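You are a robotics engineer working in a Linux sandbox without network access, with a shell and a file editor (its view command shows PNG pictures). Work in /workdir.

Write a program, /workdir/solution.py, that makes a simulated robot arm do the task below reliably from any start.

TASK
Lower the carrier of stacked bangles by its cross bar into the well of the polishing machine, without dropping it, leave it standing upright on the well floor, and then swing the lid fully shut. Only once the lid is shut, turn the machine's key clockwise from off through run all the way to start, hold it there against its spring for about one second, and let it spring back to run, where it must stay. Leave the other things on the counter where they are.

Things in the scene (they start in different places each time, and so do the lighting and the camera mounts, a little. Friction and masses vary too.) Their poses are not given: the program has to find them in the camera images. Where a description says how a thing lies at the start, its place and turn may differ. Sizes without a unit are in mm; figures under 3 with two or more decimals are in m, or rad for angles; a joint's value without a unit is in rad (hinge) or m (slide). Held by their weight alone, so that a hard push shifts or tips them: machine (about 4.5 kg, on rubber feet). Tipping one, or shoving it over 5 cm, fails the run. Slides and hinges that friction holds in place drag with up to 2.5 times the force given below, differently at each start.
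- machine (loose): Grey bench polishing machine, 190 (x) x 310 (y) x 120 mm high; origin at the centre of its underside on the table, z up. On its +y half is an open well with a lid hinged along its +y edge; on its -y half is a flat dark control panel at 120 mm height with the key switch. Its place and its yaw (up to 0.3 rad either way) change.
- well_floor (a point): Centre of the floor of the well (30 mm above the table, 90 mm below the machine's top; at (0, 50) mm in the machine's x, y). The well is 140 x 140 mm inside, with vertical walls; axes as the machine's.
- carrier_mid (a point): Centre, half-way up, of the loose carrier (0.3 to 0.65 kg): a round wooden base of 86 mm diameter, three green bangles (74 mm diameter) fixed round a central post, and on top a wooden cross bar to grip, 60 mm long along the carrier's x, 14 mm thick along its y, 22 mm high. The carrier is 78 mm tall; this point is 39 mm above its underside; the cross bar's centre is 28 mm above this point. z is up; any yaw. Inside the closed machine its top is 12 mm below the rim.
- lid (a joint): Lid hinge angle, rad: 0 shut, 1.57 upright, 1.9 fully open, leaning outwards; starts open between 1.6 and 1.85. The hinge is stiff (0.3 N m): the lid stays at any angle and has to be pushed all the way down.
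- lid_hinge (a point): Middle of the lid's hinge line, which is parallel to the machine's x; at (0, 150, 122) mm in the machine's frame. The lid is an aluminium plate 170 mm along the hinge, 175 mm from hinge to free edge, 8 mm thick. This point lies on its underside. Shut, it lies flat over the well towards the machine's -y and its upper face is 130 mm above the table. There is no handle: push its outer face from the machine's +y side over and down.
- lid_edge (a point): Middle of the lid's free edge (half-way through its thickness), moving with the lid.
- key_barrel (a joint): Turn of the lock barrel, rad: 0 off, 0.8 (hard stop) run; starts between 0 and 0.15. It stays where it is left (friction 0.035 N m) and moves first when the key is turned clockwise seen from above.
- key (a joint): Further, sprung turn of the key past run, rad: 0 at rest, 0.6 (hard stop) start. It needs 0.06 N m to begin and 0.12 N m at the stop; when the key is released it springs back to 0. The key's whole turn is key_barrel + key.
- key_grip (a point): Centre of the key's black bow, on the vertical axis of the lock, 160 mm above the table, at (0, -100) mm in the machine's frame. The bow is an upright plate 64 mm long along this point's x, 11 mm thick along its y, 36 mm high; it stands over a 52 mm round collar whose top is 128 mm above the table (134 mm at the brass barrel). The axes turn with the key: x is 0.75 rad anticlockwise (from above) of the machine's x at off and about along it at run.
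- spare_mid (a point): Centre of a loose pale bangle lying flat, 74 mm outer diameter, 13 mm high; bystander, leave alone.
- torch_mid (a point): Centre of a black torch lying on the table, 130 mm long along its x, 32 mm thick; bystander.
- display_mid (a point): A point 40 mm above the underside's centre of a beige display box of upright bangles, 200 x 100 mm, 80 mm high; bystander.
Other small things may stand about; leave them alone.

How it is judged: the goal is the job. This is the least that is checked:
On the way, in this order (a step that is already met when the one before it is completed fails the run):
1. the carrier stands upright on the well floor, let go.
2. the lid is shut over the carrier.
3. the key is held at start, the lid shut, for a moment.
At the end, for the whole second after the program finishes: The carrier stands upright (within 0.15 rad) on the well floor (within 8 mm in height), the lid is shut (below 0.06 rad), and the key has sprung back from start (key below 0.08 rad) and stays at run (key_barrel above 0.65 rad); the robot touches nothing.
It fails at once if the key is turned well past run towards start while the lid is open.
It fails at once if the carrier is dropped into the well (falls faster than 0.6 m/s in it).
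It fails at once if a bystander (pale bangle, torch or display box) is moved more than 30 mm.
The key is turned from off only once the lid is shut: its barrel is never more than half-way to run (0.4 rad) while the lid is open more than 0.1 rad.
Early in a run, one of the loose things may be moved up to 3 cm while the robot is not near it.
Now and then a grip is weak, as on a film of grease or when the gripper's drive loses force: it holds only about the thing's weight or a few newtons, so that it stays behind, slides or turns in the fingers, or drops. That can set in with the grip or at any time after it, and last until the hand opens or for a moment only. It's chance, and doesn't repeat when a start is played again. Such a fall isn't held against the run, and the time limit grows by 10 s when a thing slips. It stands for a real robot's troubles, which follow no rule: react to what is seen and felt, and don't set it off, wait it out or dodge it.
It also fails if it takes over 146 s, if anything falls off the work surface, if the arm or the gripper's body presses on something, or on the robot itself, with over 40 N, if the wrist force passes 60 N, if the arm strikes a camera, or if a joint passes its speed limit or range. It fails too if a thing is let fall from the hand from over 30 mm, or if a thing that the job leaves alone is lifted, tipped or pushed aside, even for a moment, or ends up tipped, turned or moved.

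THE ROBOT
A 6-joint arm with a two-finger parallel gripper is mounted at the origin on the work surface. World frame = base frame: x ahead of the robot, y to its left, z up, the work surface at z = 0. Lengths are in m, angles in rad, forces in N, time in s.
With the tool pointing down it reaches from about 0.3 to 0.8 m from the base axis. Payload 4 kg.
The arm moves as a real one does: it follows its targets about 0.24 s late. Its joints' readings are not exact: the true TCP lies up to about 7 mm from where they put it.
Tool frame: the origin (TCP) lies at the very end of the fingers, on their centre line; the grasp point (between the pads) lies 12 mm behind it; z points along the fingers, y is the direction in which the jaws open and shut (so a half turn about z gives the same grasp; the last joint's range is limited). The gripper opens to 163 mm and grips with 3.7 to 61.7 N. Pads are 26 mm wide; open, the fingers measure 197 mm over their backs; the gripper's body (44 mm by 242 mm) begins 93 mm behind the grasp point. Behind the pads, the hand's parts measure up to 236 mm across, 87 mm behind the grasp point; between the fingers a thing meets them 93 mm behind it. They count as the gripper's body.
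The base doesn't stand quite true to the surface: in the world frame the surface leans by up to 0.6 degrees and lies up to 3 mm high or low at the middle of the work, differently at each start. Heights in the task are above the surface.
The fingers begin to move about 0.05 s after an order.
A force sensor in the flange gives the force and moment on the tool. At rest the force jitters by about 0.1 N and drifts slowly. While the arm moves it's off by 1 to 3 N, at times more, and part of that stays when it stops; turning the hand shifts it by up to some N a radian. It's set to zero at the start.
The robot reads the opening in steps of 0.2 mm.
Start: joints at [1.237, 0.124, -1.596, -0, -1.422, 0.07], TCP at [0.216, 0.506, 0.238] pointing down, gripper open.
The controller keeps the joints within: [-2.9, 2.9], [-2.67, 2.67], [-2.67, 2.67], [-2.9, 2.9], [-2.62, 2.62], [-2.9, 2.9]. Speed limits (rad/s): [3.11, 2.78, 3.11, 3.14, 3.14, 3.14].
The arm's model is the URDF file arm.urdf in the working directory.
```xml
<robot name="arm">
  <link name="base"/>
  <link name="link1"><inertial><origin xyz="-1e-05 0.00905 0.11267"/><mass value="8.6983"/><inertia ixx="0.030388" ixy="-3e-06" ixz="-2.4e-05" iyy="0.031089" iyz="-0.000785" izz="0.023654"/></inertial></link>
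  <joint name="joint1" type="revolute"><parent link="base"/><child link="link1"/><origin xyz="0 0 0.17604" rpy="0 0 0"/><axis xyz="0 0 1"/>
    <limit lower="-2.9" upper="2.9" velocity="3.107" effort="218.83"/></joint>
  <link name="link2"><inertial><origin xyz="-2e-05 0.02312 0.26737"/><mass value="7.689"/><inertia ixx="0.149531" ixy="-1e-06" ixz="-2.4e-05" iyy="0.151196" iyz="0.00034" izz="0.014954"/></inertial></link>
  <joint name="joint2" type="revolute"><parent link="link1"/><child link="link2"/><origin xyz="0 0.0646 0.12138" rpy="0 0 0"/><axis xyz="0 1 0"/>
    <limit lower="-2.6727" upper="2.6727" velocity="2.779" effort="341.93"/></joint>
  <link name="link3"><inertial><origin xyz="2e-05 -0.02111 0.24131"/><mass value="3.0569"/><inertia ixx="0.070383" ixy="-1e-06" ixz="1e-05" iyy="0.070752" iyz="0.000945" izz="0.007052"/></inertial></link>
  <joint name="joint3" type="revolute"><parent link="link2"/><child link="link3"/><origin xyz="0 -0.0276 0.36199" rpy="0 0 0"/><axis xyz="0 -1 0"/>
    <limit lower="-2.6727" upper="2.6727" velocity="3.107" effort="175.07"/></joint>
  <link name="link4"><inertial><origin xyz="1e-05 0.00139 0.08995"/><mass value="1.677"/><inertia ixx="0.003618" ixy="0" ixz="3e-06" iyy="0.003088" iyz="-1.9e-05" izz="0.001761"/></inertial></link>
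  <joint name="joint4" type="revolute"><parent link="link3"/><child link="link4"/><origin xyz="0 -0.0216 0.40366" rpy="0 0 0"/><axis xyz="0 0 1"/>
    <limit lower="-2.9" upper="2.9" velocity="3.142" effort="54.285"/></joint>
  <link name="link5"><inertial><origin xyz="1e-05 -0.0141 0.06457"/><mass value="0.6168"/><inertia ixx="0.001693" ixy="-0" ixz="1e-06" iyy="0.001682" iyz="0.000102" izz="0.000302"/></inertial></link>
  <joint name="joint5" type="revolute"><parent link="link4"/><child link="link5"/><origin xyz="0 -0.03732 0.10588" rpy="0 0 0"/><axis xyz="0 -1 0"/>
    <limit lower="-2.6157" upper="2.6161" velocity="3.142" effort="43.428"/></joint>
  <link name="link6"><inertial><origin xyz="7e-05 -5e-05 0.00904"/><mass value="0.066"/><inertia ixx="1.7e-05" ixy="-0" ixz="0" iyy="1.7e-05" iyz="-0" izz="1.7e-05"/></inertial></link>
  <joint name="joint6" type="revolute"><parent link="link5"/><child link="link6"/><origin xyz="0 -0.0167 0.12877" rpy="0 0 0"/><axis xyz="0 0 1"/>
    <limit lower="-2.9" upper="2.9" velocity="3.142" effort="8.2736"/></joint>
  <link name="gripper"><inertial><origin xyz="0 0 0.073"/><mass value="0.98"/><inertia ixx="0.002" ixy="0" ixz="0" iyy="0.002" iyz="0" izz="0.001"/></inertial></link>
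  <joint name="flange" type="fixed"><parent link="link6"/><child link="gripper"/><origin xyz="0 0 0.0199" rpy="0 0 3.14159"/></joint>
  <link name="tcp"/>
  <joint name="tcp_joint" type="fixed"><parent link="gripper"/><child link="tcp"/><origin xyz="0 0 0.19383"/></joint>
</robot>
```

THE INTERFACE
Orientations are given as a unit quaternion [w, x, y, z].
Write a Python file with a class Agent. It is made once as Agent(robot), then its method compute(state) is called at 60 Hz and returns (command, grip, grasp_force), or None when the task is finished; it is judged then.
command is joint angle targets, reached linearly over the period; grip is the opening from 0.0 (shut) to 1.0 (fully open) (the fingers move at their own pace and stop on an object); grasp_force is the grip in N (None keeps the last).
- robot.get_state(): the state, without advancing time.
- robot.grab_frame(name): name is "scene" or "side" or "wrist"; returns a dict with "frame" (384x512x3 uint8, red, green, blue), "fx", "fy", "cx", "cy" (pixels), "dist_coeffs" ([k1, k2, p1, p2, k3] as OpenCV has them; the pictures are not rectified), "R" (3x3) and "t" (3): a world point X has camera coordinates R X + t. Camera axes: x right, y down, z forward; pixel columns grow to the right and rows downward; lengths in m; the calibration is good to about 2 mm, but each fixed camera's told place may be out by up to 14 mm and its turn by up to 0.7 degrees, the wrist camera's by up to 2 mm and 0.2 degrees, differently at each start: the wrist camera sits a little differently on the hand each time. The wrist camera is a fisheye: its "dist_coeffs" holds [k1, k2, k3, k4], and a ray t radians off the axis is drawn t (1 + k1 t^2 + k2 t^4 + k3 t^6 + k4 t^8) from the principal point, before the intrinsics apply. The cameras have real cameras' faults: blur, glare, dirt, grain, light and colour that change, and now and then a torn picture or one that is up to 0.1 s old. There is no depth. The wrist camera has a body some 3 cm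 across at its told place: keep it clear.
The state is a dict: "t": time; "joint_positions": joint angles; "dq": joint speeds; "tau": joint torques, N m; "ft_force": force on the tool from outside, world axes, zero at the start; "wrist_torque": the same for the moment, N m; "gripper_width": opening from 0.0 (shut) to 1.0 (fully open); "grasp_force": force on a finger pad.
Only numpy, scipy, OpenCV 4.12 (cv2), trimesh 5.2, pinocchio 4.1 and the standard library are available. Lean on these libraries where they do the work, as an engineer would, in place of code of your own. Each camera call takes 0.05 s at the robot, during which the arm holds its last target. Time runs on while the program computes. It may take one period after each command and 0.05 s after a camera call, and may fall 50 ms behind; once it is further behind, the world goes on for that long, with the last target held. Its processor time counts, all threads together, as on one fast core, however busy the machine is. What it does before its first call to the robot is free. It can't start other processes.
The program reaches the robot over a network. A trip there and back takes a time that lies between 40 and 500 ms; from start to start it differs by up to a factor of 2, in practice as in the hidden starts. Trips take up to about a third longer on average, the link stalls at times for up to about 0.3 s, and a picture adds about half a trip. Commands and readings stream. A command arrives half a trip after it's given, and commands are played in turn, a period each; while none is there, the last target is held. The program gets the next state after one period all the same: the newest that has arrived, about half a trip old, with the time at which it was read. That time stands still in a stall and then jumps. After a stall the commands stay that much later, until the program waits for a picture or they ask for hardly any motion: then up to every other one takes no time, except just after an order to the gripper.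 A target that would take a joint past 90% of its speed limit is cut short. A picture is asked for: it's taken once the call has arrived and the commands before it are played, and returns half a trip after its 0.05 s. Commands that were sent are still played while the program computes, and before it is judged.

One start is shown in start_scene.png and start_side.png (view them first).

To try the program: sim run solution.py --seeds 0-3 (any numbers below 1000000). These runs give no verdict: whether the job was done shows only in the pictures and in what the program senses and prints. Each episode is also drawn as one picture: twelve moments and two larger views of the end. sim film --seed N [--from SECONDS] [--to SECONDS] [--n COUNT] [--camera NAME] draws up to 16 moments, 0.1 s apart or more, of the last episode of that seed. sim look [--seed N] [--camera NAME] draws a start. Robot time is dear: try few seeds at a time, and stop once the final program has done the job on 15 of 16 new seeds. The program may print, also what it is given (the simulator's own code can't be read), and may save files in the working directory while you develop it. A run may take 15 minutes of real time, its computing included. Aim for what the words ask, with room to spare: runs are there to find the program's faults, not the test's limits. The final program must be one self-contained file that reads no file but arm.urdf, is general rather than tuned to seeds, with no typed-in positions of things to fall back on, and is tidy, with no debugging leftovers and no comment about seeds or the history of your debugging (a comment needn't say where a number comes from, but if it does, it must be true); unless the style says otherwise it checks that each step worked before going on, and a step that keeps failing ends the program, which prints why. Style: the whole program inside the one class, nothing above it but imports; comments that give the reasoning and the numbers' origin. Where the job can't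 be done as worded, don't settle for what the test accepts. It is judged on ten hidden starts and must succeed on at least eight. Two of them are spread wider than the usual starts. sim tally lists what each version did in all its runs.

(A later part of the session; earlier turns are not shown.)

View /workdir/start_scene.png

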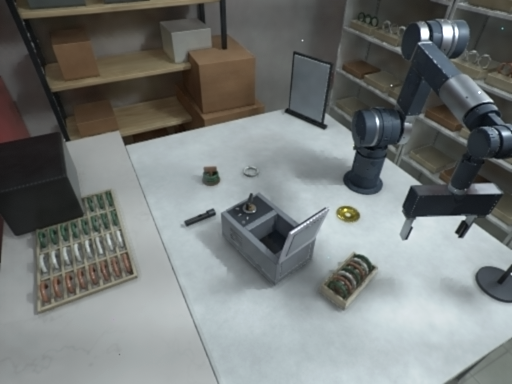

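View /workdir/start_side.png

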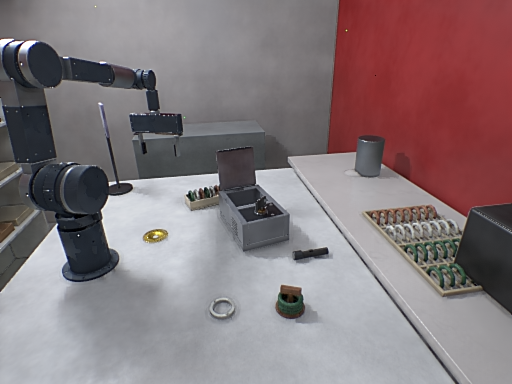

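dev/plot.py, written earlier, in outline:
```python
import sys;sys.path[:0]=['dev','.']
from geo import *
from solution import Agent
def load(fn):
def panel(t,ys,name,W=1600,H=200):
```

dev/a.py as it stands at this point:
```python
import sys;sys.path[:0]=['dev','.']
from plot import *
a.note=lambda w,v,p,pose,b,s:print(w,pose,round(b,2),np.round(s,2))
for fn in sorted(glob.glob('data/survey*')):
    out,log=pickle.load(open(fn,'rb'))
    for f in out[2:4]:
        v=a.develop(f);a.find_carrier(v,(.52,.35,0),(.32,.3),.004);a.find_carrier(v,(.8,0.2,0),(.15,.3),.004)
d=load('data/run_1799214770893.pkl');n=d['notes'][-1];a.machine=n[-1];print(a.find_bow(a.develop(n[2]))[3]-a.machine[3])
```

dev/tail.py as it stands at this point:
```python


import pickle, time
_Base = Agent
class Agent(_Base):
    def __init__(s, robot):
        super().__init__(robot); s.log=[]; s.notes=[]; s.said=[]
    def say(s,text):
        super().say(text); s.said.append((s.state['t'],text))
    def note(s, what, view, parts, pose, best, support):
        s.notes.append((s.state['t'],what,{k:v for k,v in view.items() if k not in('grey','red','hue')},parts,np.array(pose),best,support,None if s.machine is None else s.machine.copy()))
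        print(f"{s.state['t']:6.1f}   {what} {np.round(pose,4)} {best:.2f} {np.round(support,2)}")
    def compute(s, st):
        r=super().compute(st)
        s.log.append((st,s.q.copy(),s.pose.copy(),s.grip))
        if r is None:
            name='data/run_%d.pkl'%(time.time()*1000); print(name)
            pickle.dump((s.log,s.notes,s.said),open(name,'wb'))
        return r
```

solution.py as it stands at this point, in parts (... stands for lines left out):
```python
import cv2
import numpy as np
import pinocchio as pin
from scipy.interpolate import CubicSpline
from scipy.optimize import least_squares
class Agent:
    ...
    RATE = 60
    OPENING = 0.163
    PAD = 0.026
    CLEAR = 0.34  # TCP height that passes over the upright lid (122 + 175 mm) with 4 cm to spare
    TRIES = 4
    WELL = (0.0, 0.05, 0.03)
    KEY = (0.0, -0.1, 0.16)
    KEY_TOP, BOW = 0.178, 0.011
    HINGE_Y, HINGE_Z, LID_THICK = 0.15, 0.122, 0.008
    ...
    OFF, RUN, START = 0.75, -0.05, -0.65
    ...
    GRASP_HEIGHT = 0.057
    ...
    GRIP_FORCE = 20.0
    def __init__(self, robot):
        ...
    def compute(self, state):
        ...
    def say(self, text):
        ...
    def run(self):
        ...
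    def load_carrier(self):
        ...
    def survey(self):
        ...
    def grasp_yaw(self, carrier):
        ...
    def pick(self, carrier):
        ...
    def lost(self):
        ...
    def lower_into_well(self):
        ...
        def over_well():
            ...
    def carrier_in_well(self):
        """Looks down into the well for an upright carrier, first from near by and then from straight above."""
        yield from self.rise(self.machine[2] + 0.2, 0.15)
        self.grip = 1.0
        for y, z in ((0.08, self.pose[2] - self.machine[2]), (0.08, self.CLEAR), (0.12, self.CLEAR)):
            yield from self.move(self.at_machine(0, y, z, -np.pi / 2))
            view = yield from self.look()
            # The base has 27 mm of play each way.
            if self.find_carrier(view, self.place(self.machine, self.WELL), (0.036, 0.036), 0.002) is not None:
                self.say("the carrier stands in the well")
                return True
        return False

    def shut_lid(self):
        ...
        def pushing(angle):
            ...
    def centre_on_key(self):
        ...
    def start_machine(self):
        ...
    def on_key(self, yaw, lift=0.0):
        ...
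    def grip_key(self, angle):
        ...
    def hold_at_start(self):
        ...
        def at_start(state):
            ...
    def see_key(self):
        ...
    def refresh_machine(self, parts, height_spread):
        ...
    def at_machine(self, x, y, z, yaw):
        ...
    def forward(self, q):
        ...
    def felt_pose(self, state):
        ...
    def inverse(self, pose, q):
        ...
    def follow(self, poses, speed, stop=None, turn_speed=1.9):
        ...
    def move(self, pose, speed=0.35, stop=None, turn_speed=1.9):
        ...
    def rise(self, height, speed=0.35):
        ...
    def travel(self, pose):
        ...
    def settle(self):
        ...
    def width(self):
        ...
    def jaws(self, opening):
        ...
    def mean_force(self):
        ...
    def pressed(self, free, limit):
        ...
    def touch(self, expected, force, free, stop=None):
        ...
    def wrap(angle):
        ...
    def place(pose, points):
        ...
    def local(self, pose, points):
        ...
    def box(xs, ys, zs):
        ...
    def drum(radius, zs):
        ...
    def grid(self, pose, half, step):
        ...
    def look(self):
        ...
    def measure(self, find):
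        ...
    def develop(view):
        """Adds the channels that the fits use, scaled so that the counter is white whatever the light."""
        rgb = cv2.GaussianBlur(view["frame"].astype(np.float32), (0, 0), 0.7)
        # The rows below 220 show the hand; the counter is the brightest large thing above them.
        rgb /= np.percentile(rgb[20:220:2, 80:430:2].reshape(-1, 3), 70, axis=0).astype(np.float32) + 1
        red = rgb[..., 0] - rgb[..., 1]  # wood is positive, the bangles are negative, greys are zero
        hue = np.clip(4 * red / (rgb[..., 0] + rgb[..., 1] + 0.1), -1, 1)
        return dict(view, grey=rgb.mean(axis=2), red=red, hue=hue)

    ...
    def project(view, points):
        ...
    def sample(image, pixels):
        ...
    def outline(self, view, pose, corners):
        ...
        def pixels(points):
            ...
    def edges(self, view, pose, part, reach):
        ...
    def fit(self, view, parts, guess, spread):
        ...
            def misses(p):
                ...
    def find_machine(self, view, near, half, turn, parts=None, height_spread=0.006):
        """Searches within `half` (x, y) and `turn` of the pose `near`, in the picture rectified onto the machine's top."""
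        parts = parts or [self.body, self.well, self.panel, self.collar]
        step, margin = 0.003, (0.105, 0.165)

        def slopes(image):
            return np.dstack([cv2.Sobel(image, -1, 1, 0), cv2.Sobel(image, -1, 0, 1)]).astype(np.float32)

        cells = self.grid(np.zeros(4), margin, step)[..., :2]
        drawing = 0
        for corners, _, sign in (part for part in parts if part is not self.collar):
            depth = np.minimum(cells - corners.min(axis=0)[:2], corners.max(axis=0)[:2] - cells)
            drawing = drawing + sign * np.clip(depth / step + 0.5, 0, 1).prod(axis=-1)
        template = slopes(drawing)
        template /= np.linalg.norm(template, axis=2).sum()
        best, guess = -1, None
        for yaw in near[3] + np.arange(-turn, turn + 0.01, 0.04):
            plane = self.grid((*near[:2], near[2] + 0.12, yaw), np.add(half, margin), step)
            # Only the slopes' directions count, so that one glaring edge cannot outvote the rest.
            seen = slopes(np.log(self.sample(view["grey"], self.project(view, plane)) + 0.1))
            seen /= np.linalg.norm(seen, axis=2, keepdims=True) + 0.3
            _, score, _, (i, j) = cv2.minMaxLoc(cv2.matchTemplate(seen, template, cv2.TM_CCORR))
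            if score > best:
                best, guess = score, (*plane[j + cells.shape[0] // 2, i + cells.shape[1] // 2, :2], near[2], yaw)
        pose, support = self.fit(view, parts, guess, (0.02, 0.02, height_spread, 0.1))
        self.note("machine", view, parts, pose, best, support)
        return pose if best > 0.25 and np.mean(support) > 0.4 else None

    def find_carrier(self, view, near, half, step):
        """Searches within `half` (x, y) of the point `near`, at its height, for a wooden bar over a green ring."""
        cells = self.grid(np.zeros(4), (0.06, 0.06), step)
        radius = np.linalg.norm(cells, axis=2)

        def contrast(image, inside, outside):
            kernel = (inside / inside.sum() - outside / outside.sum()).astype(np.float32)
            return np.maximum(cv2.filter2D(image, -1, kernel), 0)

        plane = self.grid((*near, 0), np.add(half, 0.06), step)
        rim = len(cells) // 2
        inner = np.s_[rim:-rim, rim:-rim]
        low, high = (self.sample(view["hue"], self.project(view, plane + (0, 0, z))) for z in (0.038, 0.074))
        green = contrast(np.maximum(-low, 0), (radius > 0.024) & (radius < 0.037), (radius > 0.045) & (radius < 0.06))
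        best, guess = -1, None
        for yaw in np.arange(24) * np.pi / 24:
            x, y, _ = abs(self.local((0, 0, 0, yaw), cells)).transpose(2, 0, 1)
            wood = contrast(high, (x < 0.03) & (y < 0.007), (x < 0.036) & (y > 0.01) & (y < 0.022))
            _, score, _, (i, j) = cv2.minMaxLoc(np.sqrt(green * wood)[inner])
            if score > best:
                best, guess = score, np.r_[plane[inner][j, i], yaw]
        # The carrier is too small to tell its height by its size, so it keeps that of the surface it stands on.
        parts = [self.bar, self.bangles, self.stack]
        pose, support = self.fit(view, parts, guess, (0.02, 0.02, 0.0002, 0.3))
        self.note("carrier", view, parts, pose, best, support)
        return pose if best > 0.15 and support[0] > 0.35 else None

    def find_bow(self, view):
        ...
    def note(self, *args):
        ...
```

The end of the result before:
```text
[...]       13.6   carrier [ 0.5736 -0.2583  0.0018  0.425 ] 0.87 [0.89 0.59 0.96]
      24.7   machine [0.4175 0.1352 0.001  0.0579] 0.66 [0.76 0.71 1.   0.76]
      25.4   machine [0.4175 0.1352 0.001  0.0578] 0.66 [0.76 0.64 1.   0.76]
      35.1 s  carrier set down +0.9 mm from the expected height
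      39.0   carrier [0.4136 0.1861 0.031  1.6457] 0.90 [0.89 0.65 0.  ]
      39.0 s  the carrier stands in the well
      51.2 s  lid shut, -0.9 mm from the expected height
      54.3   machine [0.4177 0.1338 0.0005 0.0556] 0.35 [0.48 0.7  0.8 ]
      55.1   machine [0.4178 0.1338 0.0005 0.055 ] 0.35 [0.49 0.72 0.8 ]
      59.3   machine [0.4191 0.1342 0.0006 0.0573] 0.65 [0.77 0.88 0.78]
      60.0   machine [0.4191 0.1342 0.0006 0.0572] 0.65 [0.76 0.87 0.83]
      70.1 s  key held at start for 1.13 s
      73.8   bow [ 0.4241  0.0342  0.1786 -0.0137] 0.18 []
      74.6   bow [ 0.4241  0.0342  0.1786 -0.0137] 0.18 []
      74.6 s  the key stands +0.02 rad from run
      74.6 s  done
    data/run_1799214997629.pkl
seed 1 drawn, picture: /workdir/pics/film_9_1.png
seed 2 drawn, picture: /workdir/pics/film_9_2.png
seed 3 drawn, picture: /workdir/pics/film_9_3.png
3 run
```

```bash
cd /workdir; python dev/plot.py data/run_1799214996327.pkl; cp pics/v.png pics/v1.png; python dev/plot.py data/run_1799215000720.pkl 48 82
```

View /workdir/pics/v1.png

View /workdir/pics/v.png

View /workdir/pics/p.png

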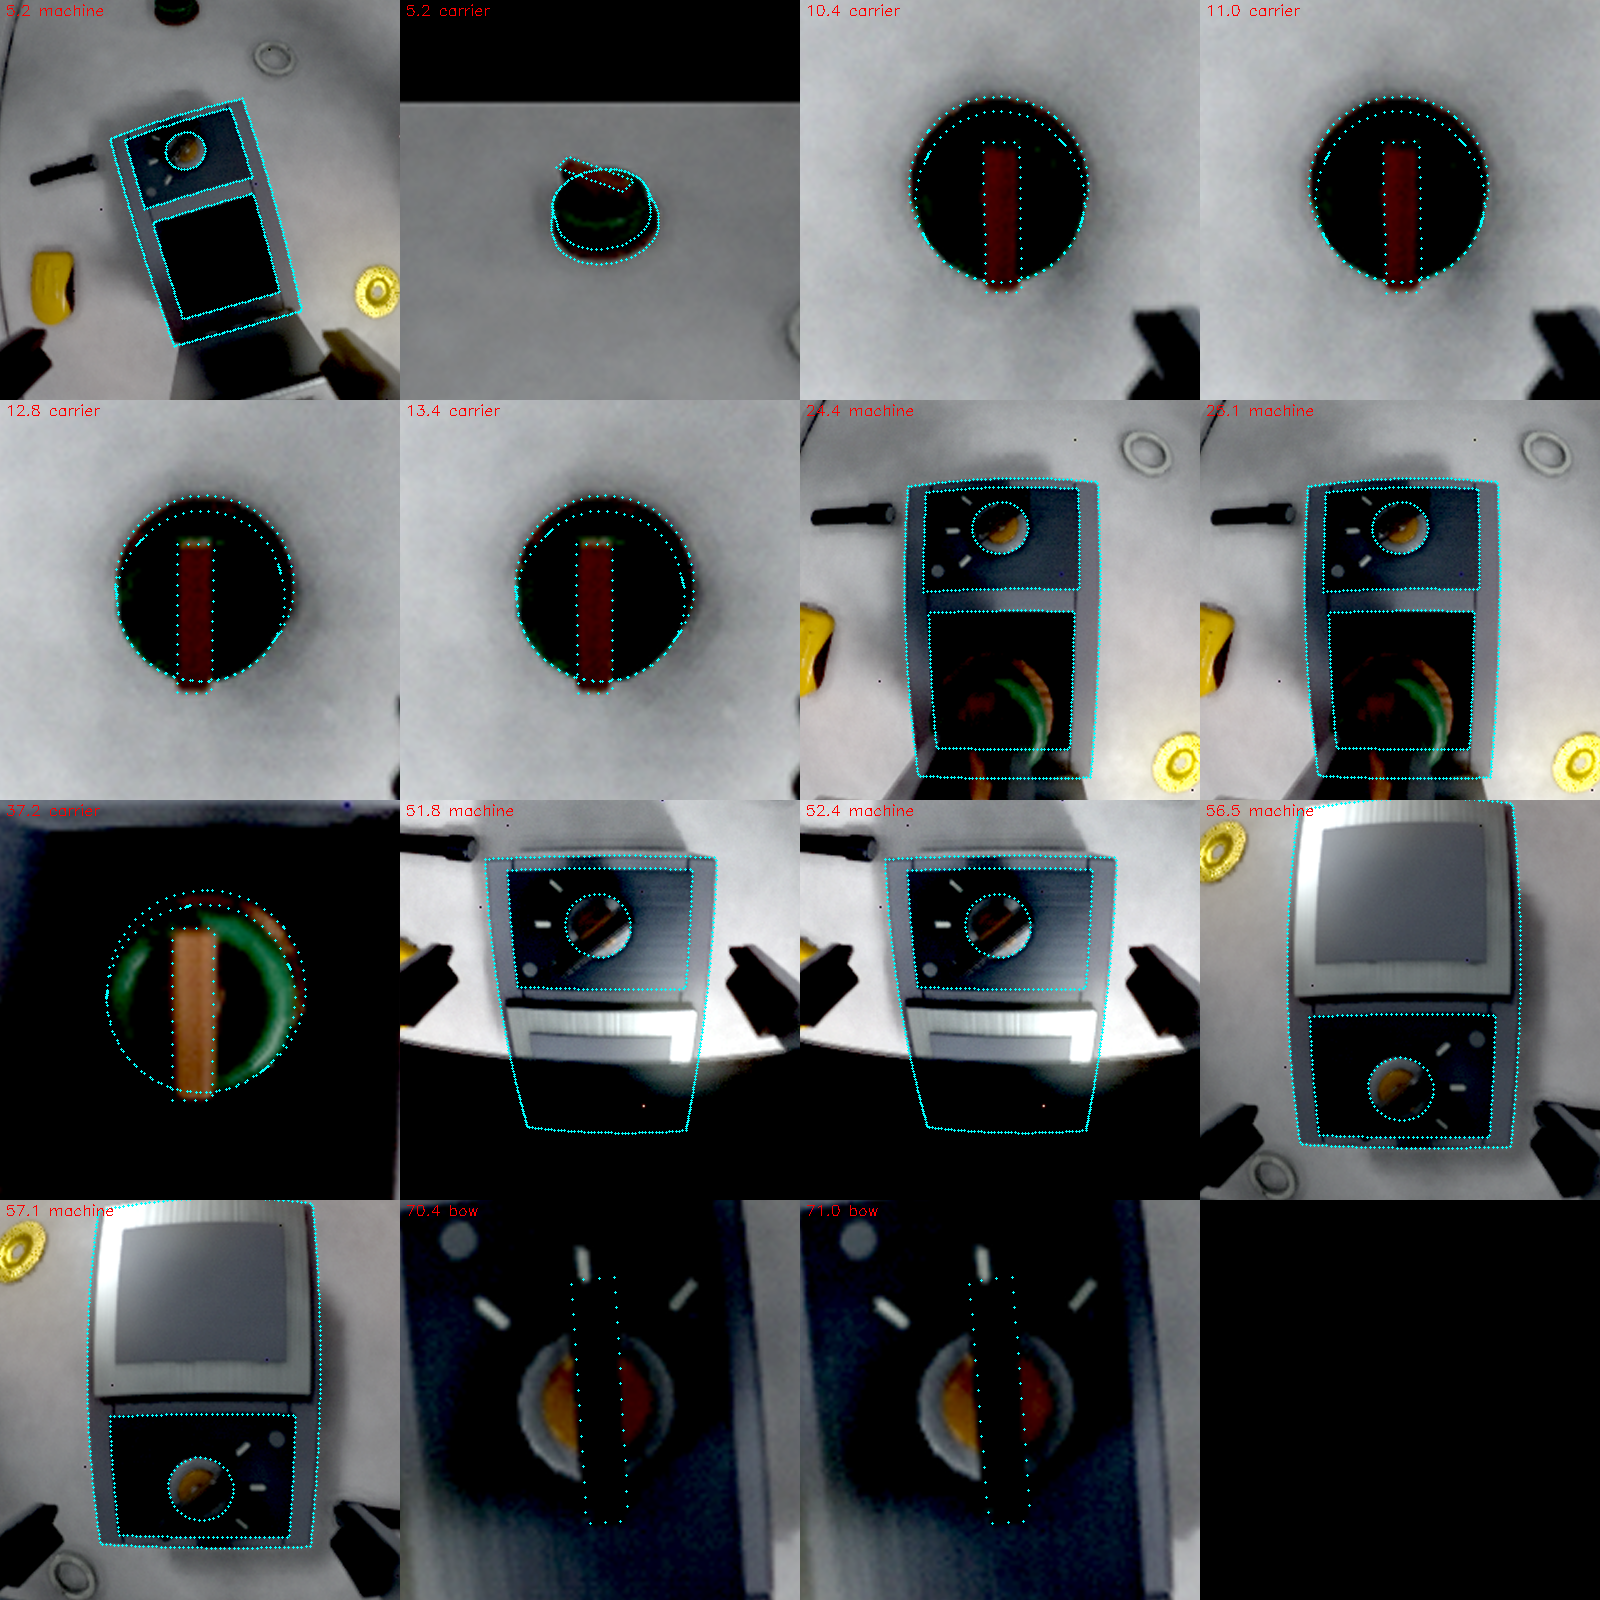

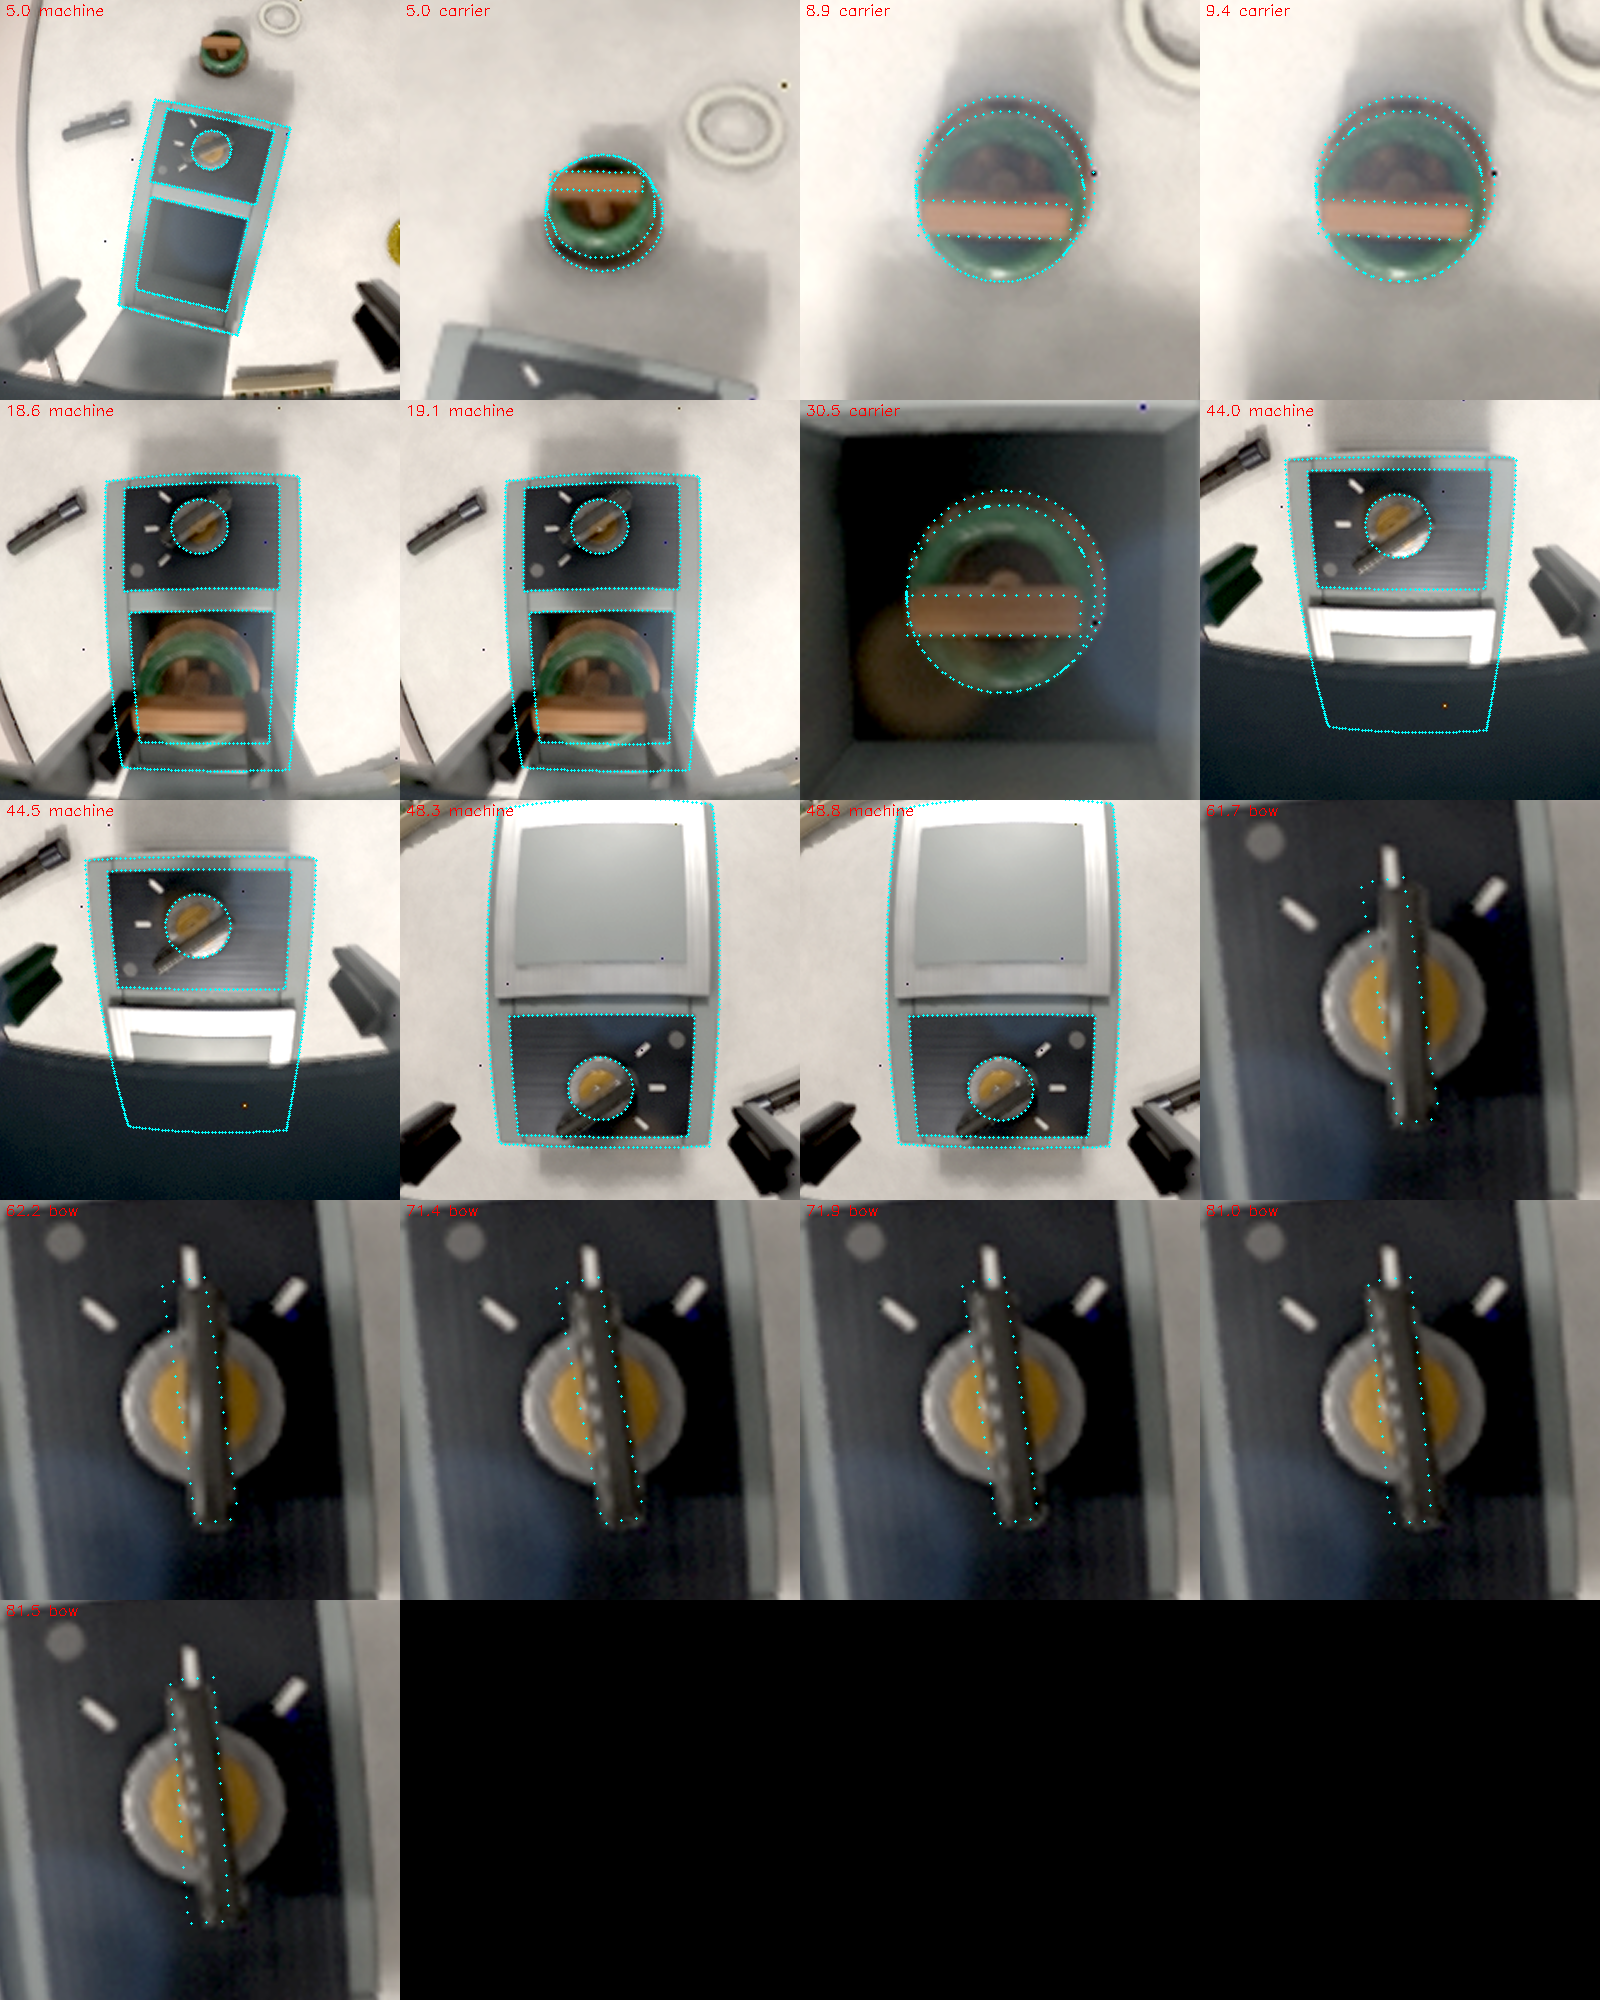

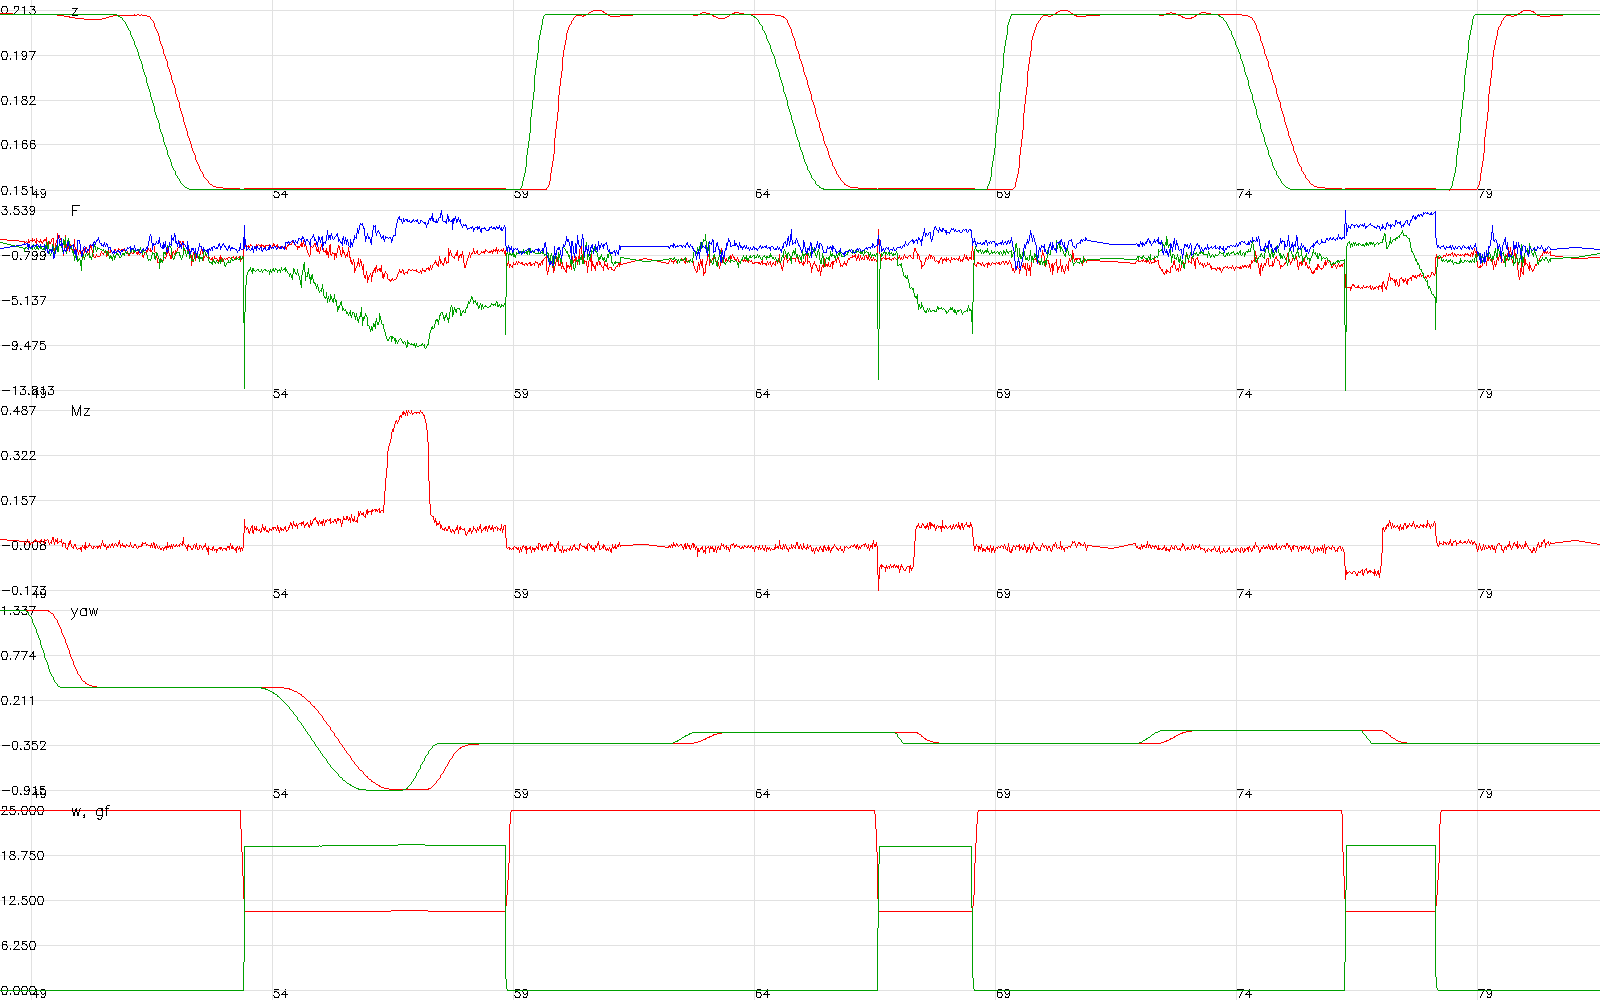

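```bash
cd /workdir; cat > dev/ed.py <<'E'
s=open('solution.py').read()
def rep(a,b):
    global s
    assert s.count(a)==1,(s.count(a),a); s=s.replace(a,b)
def between(a,b,new):
    global s
    i=s.index(a);j=s.index(b,i);s=s[:i]+new+s[j:]
def save(): open('solution.py','w').write(s)
E
cat > dev/edit.py <<'E'
from ed import *
between("    def find_carrier","    def note",'''    def find_carrier(self, view, near, half, step, in_well=False):
        """Searches within `half` (x, y) of the point `near`, at its height, for a wooden bar over a green ring."""
        cells = self.grid(np.zeros(4), (0.06, 0.06), step)
        radius = np.linalg.norm(cells, axis=2)
        rim = len(cells) // 2
        inner = np.s_[rim:-rim, rim:-rim]

        def contrast(image, inside, outside):
            kernel = (inside / inside.sum() - outside / outside.sum()).astype(np.float32)
            return np.maximum(cv2.filter2D(image, -1, kernel)[inner], 0)

        plane = self.grid((*near, 0), np.add(half, 0.06), step)
        low, high = (self.sample(view["hue"], self.project(view, plane + (0, 0, z))) for z in (0.038, 0.074))
        green = contrast(np.maximum(-low, 0), (radius > 0.024) & (radius < 0.037), (radius > 0.045) & (radius < 0.06))
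        yaws = np.arange(24) * np.pi / 24
        wood = []
        for yaw in yaws:
            x, y, _ = abs(self.local((0, 0, 0, yaw), cells)).transpose(2, 0, 1)
            wood.append(contrast(high, (x < 0.03) & (y < 0.007), (x < 0.036) & (y > 0.01) & (y < 0.022)))
        # In poor light the bangles are black, so a bar without any green still gets a hearing.
        scores = np.sqrt((green + 0.08) * np.max(wood, axis=0))

        parts = [self.bar, self.bangles] if in_well else [self.bar, self.bangles, self.stack]
        for _ in range(4):
            _, score, _, (i, j) = cv2.minMaxLoc(scores)
            if score < 0.15:
                break
            guess = np.r_[plane[inner][j, i], yaws[np.argmax([w[j, i] for w in wood])]]
            # The carrier is too small to tell its height by its size, so it keeps that of what it stands on.
            pose, support = self.fit(view, parts, guess, (0.02, 0.02, 0.0002, 0.3))
            self.note("carrier", view, parts, pose, score, support)
            # The display box has green and copper too, but lacks the round dark outline against the counter: in
            # recorded pictures it matched under half of that, and the carrier over 0.8.
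            if support[0] > 0.35 and (in_well or support[2] > 0.62):
                return pose
            cv2.circle(scores, (i, j), round(0.06 / step), 0, -1)
        return None

    def find_bow(self, view):
        """The pose at which a strip of the bow's width cuts the brass barrel and the bright collar most sharply.

        Only those 52 mm of the bow are used: beyond them it is black on near black.
        """
        # Rows are 0.5 mm apart. Each side of the bow compares the 1.5 mm outside its edge with the 1.5 mm inside.
        profile = np.r_[np.ones(3), 0, -np.ones(3), np.zeros(13), -np.ones(3), 0, np.ones(3)] / 6
        image = np.sqrt(view["grey"] + 0.02) + 2 * view["brass"]
        best, pose = 0.0, None
        for angle in np.arange(self.START - 0.1, self.OFF + 0.1, 0.01):
            bow = self.at_machine(*self.KEY[:2], self.KEY_TOP, angle)
            # The strip is 3 mm wider on either side than the profile, for the camera's error.
            strip = self.sample(image, self.project(view, self.grid(bow, (0.02, 0.0095), 0.0005)))
            score = np.correlate(strip.mean(axis=1), profile).max()
            if score > best:
                best, pose = score, bow
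        self.note("bow", view, [], pose, best, [])
        return pose

''')
rep("return dict(view, grey=rgb.mean(axis=2), red=red, hue=hue)","return dict(view, grey=rgb.mean(axis=2), red=red, hue=hue, brass=np.maximum(rgb[..., 0] - rgb[..., 2], 0))")
rep("(0.036, 0.036), 0.002) is not None","(0.036, 0.036), 0.002, True) is not None")
rep("best > 0.25 and np.mean","best > 0.2 and np.mean")
save()
E
PYTHONPATH=dev python dev/edit.py; sed -i "s/'grey','red','hue'/'grey','red','hue','brass'/" dev/tail.py
cat > dev/a.py <<'E'
import sys;sys.path[:0]=['dev','.']
from plot import *
a.note=lambda w,v,p,pose,b,s:print('   ',w,pose,round(b,2),np.round(s,2))
for fn in sorted(glob.glob('data/run*')):
  d=load(fn);print(fn)
  for n in d['notes']:
    a.machine=n[-1];v=a.develop(n[2])
    if n[1]=='bow':
        a.note,o=(lambda *x:0),a.note;print(round(n[0]),round(a.find_bow(v)[3]-a.machine[3],3));a.note=o
    if n[1]=='carrier':
        if n[0]<6:a.find_carrier(v,(.52,-.1,a.machine[2]),(.32,.5),.004)
        else:a.find_carrier(v,n[4][:3],(.05,.05),.002,n[4][2]>.02)
E
python dev/a.py
```

```text
data/run_1799214770893.pkl
    carrier [ 0.6803 -0.2106  0.0045  1.9045] 0.88 [0.89 0.94 0.98]
    carrier [ 0.6877 -0.2007  0.0044  1.969 ] 0.74 [0.86 0.93 0.95]
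    carrier [0.5122 0.0211 0.0364 1.2842] 0.7 [1.   0.92]
64 -0.06
data/run_1799214996327.pkl
    carrier [ 0.5857 -0.3967  0.0064  2.552 ] 0.58 [1.   0.46 0.9 ]
    carrier [ 0.575  -0.4246  0.0065  2.571 ] 0.34 [0.54 0.14 0.97]
    carrier [ 0.575  -0.4247  0.0065  2.578 ] 0.32 [0.54 0.11 0.96]
    carrier [ 0.5749 -0.4252  0.0065  2.5572] 0.37 [0.89 0.17 0.9 ]
    carrier [ 0.5749 -0.4252  0.0065  2.5675] 0.38 [0.92 0.18 0.93]
    carrier [0.5086 0.0784 0.0344 1.833 ] 0.84 [0.81 0.54]
70 -0.04
71 -0.03
data/run_1799214997629.pkl
    carrier [ 0.5949 -0.2554  0.0018  0.3491] 0.7 [0.49 0.54 0.96]
    carrier [ 0.5738 -0.2583  0.0018  0.4303] 0.91 [0.86 0.49 0.99]
    carrier [ 0.5739 -0.2583  0.0018  0.4251] 0.9 [0.89 0.48 0.98]
    carrier [ 0.5737 -0.2584  0.0018  0.4311] 0.93 [0.86 0.56 0.9 ]
    carrier [ 0.5736 -0.2584  0.0018  0.4254] 0.93 [0.86 0.59 0.96]
    carrier [0.4136 0.186  0.0309 1.6447] 0.95 [0.89 0.65]
74 -0.05
75 -0.05
data/run_1799215000720.pkl
    carrier [ 0.5507 -0.1775  0.0027  3.0808] 0.55 [0.62 0.68 1.  ]
    carrier [ 0.5516 -0.1806  0.0026 -0.1034] 0.64 [0.84 0.92 0.92]
    carrier [ 0.5515 -0.1806  0.0026 -0.1121] 0.64 [0.84 0.92 0.92]
    carrier [0.6017 0.1743 0.0323 2.896 ] 0.56 [0.57 0.85]
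62 -0.05
62 -0.05
71 0.05
72 0.05
81 0.07
82 0.08
```

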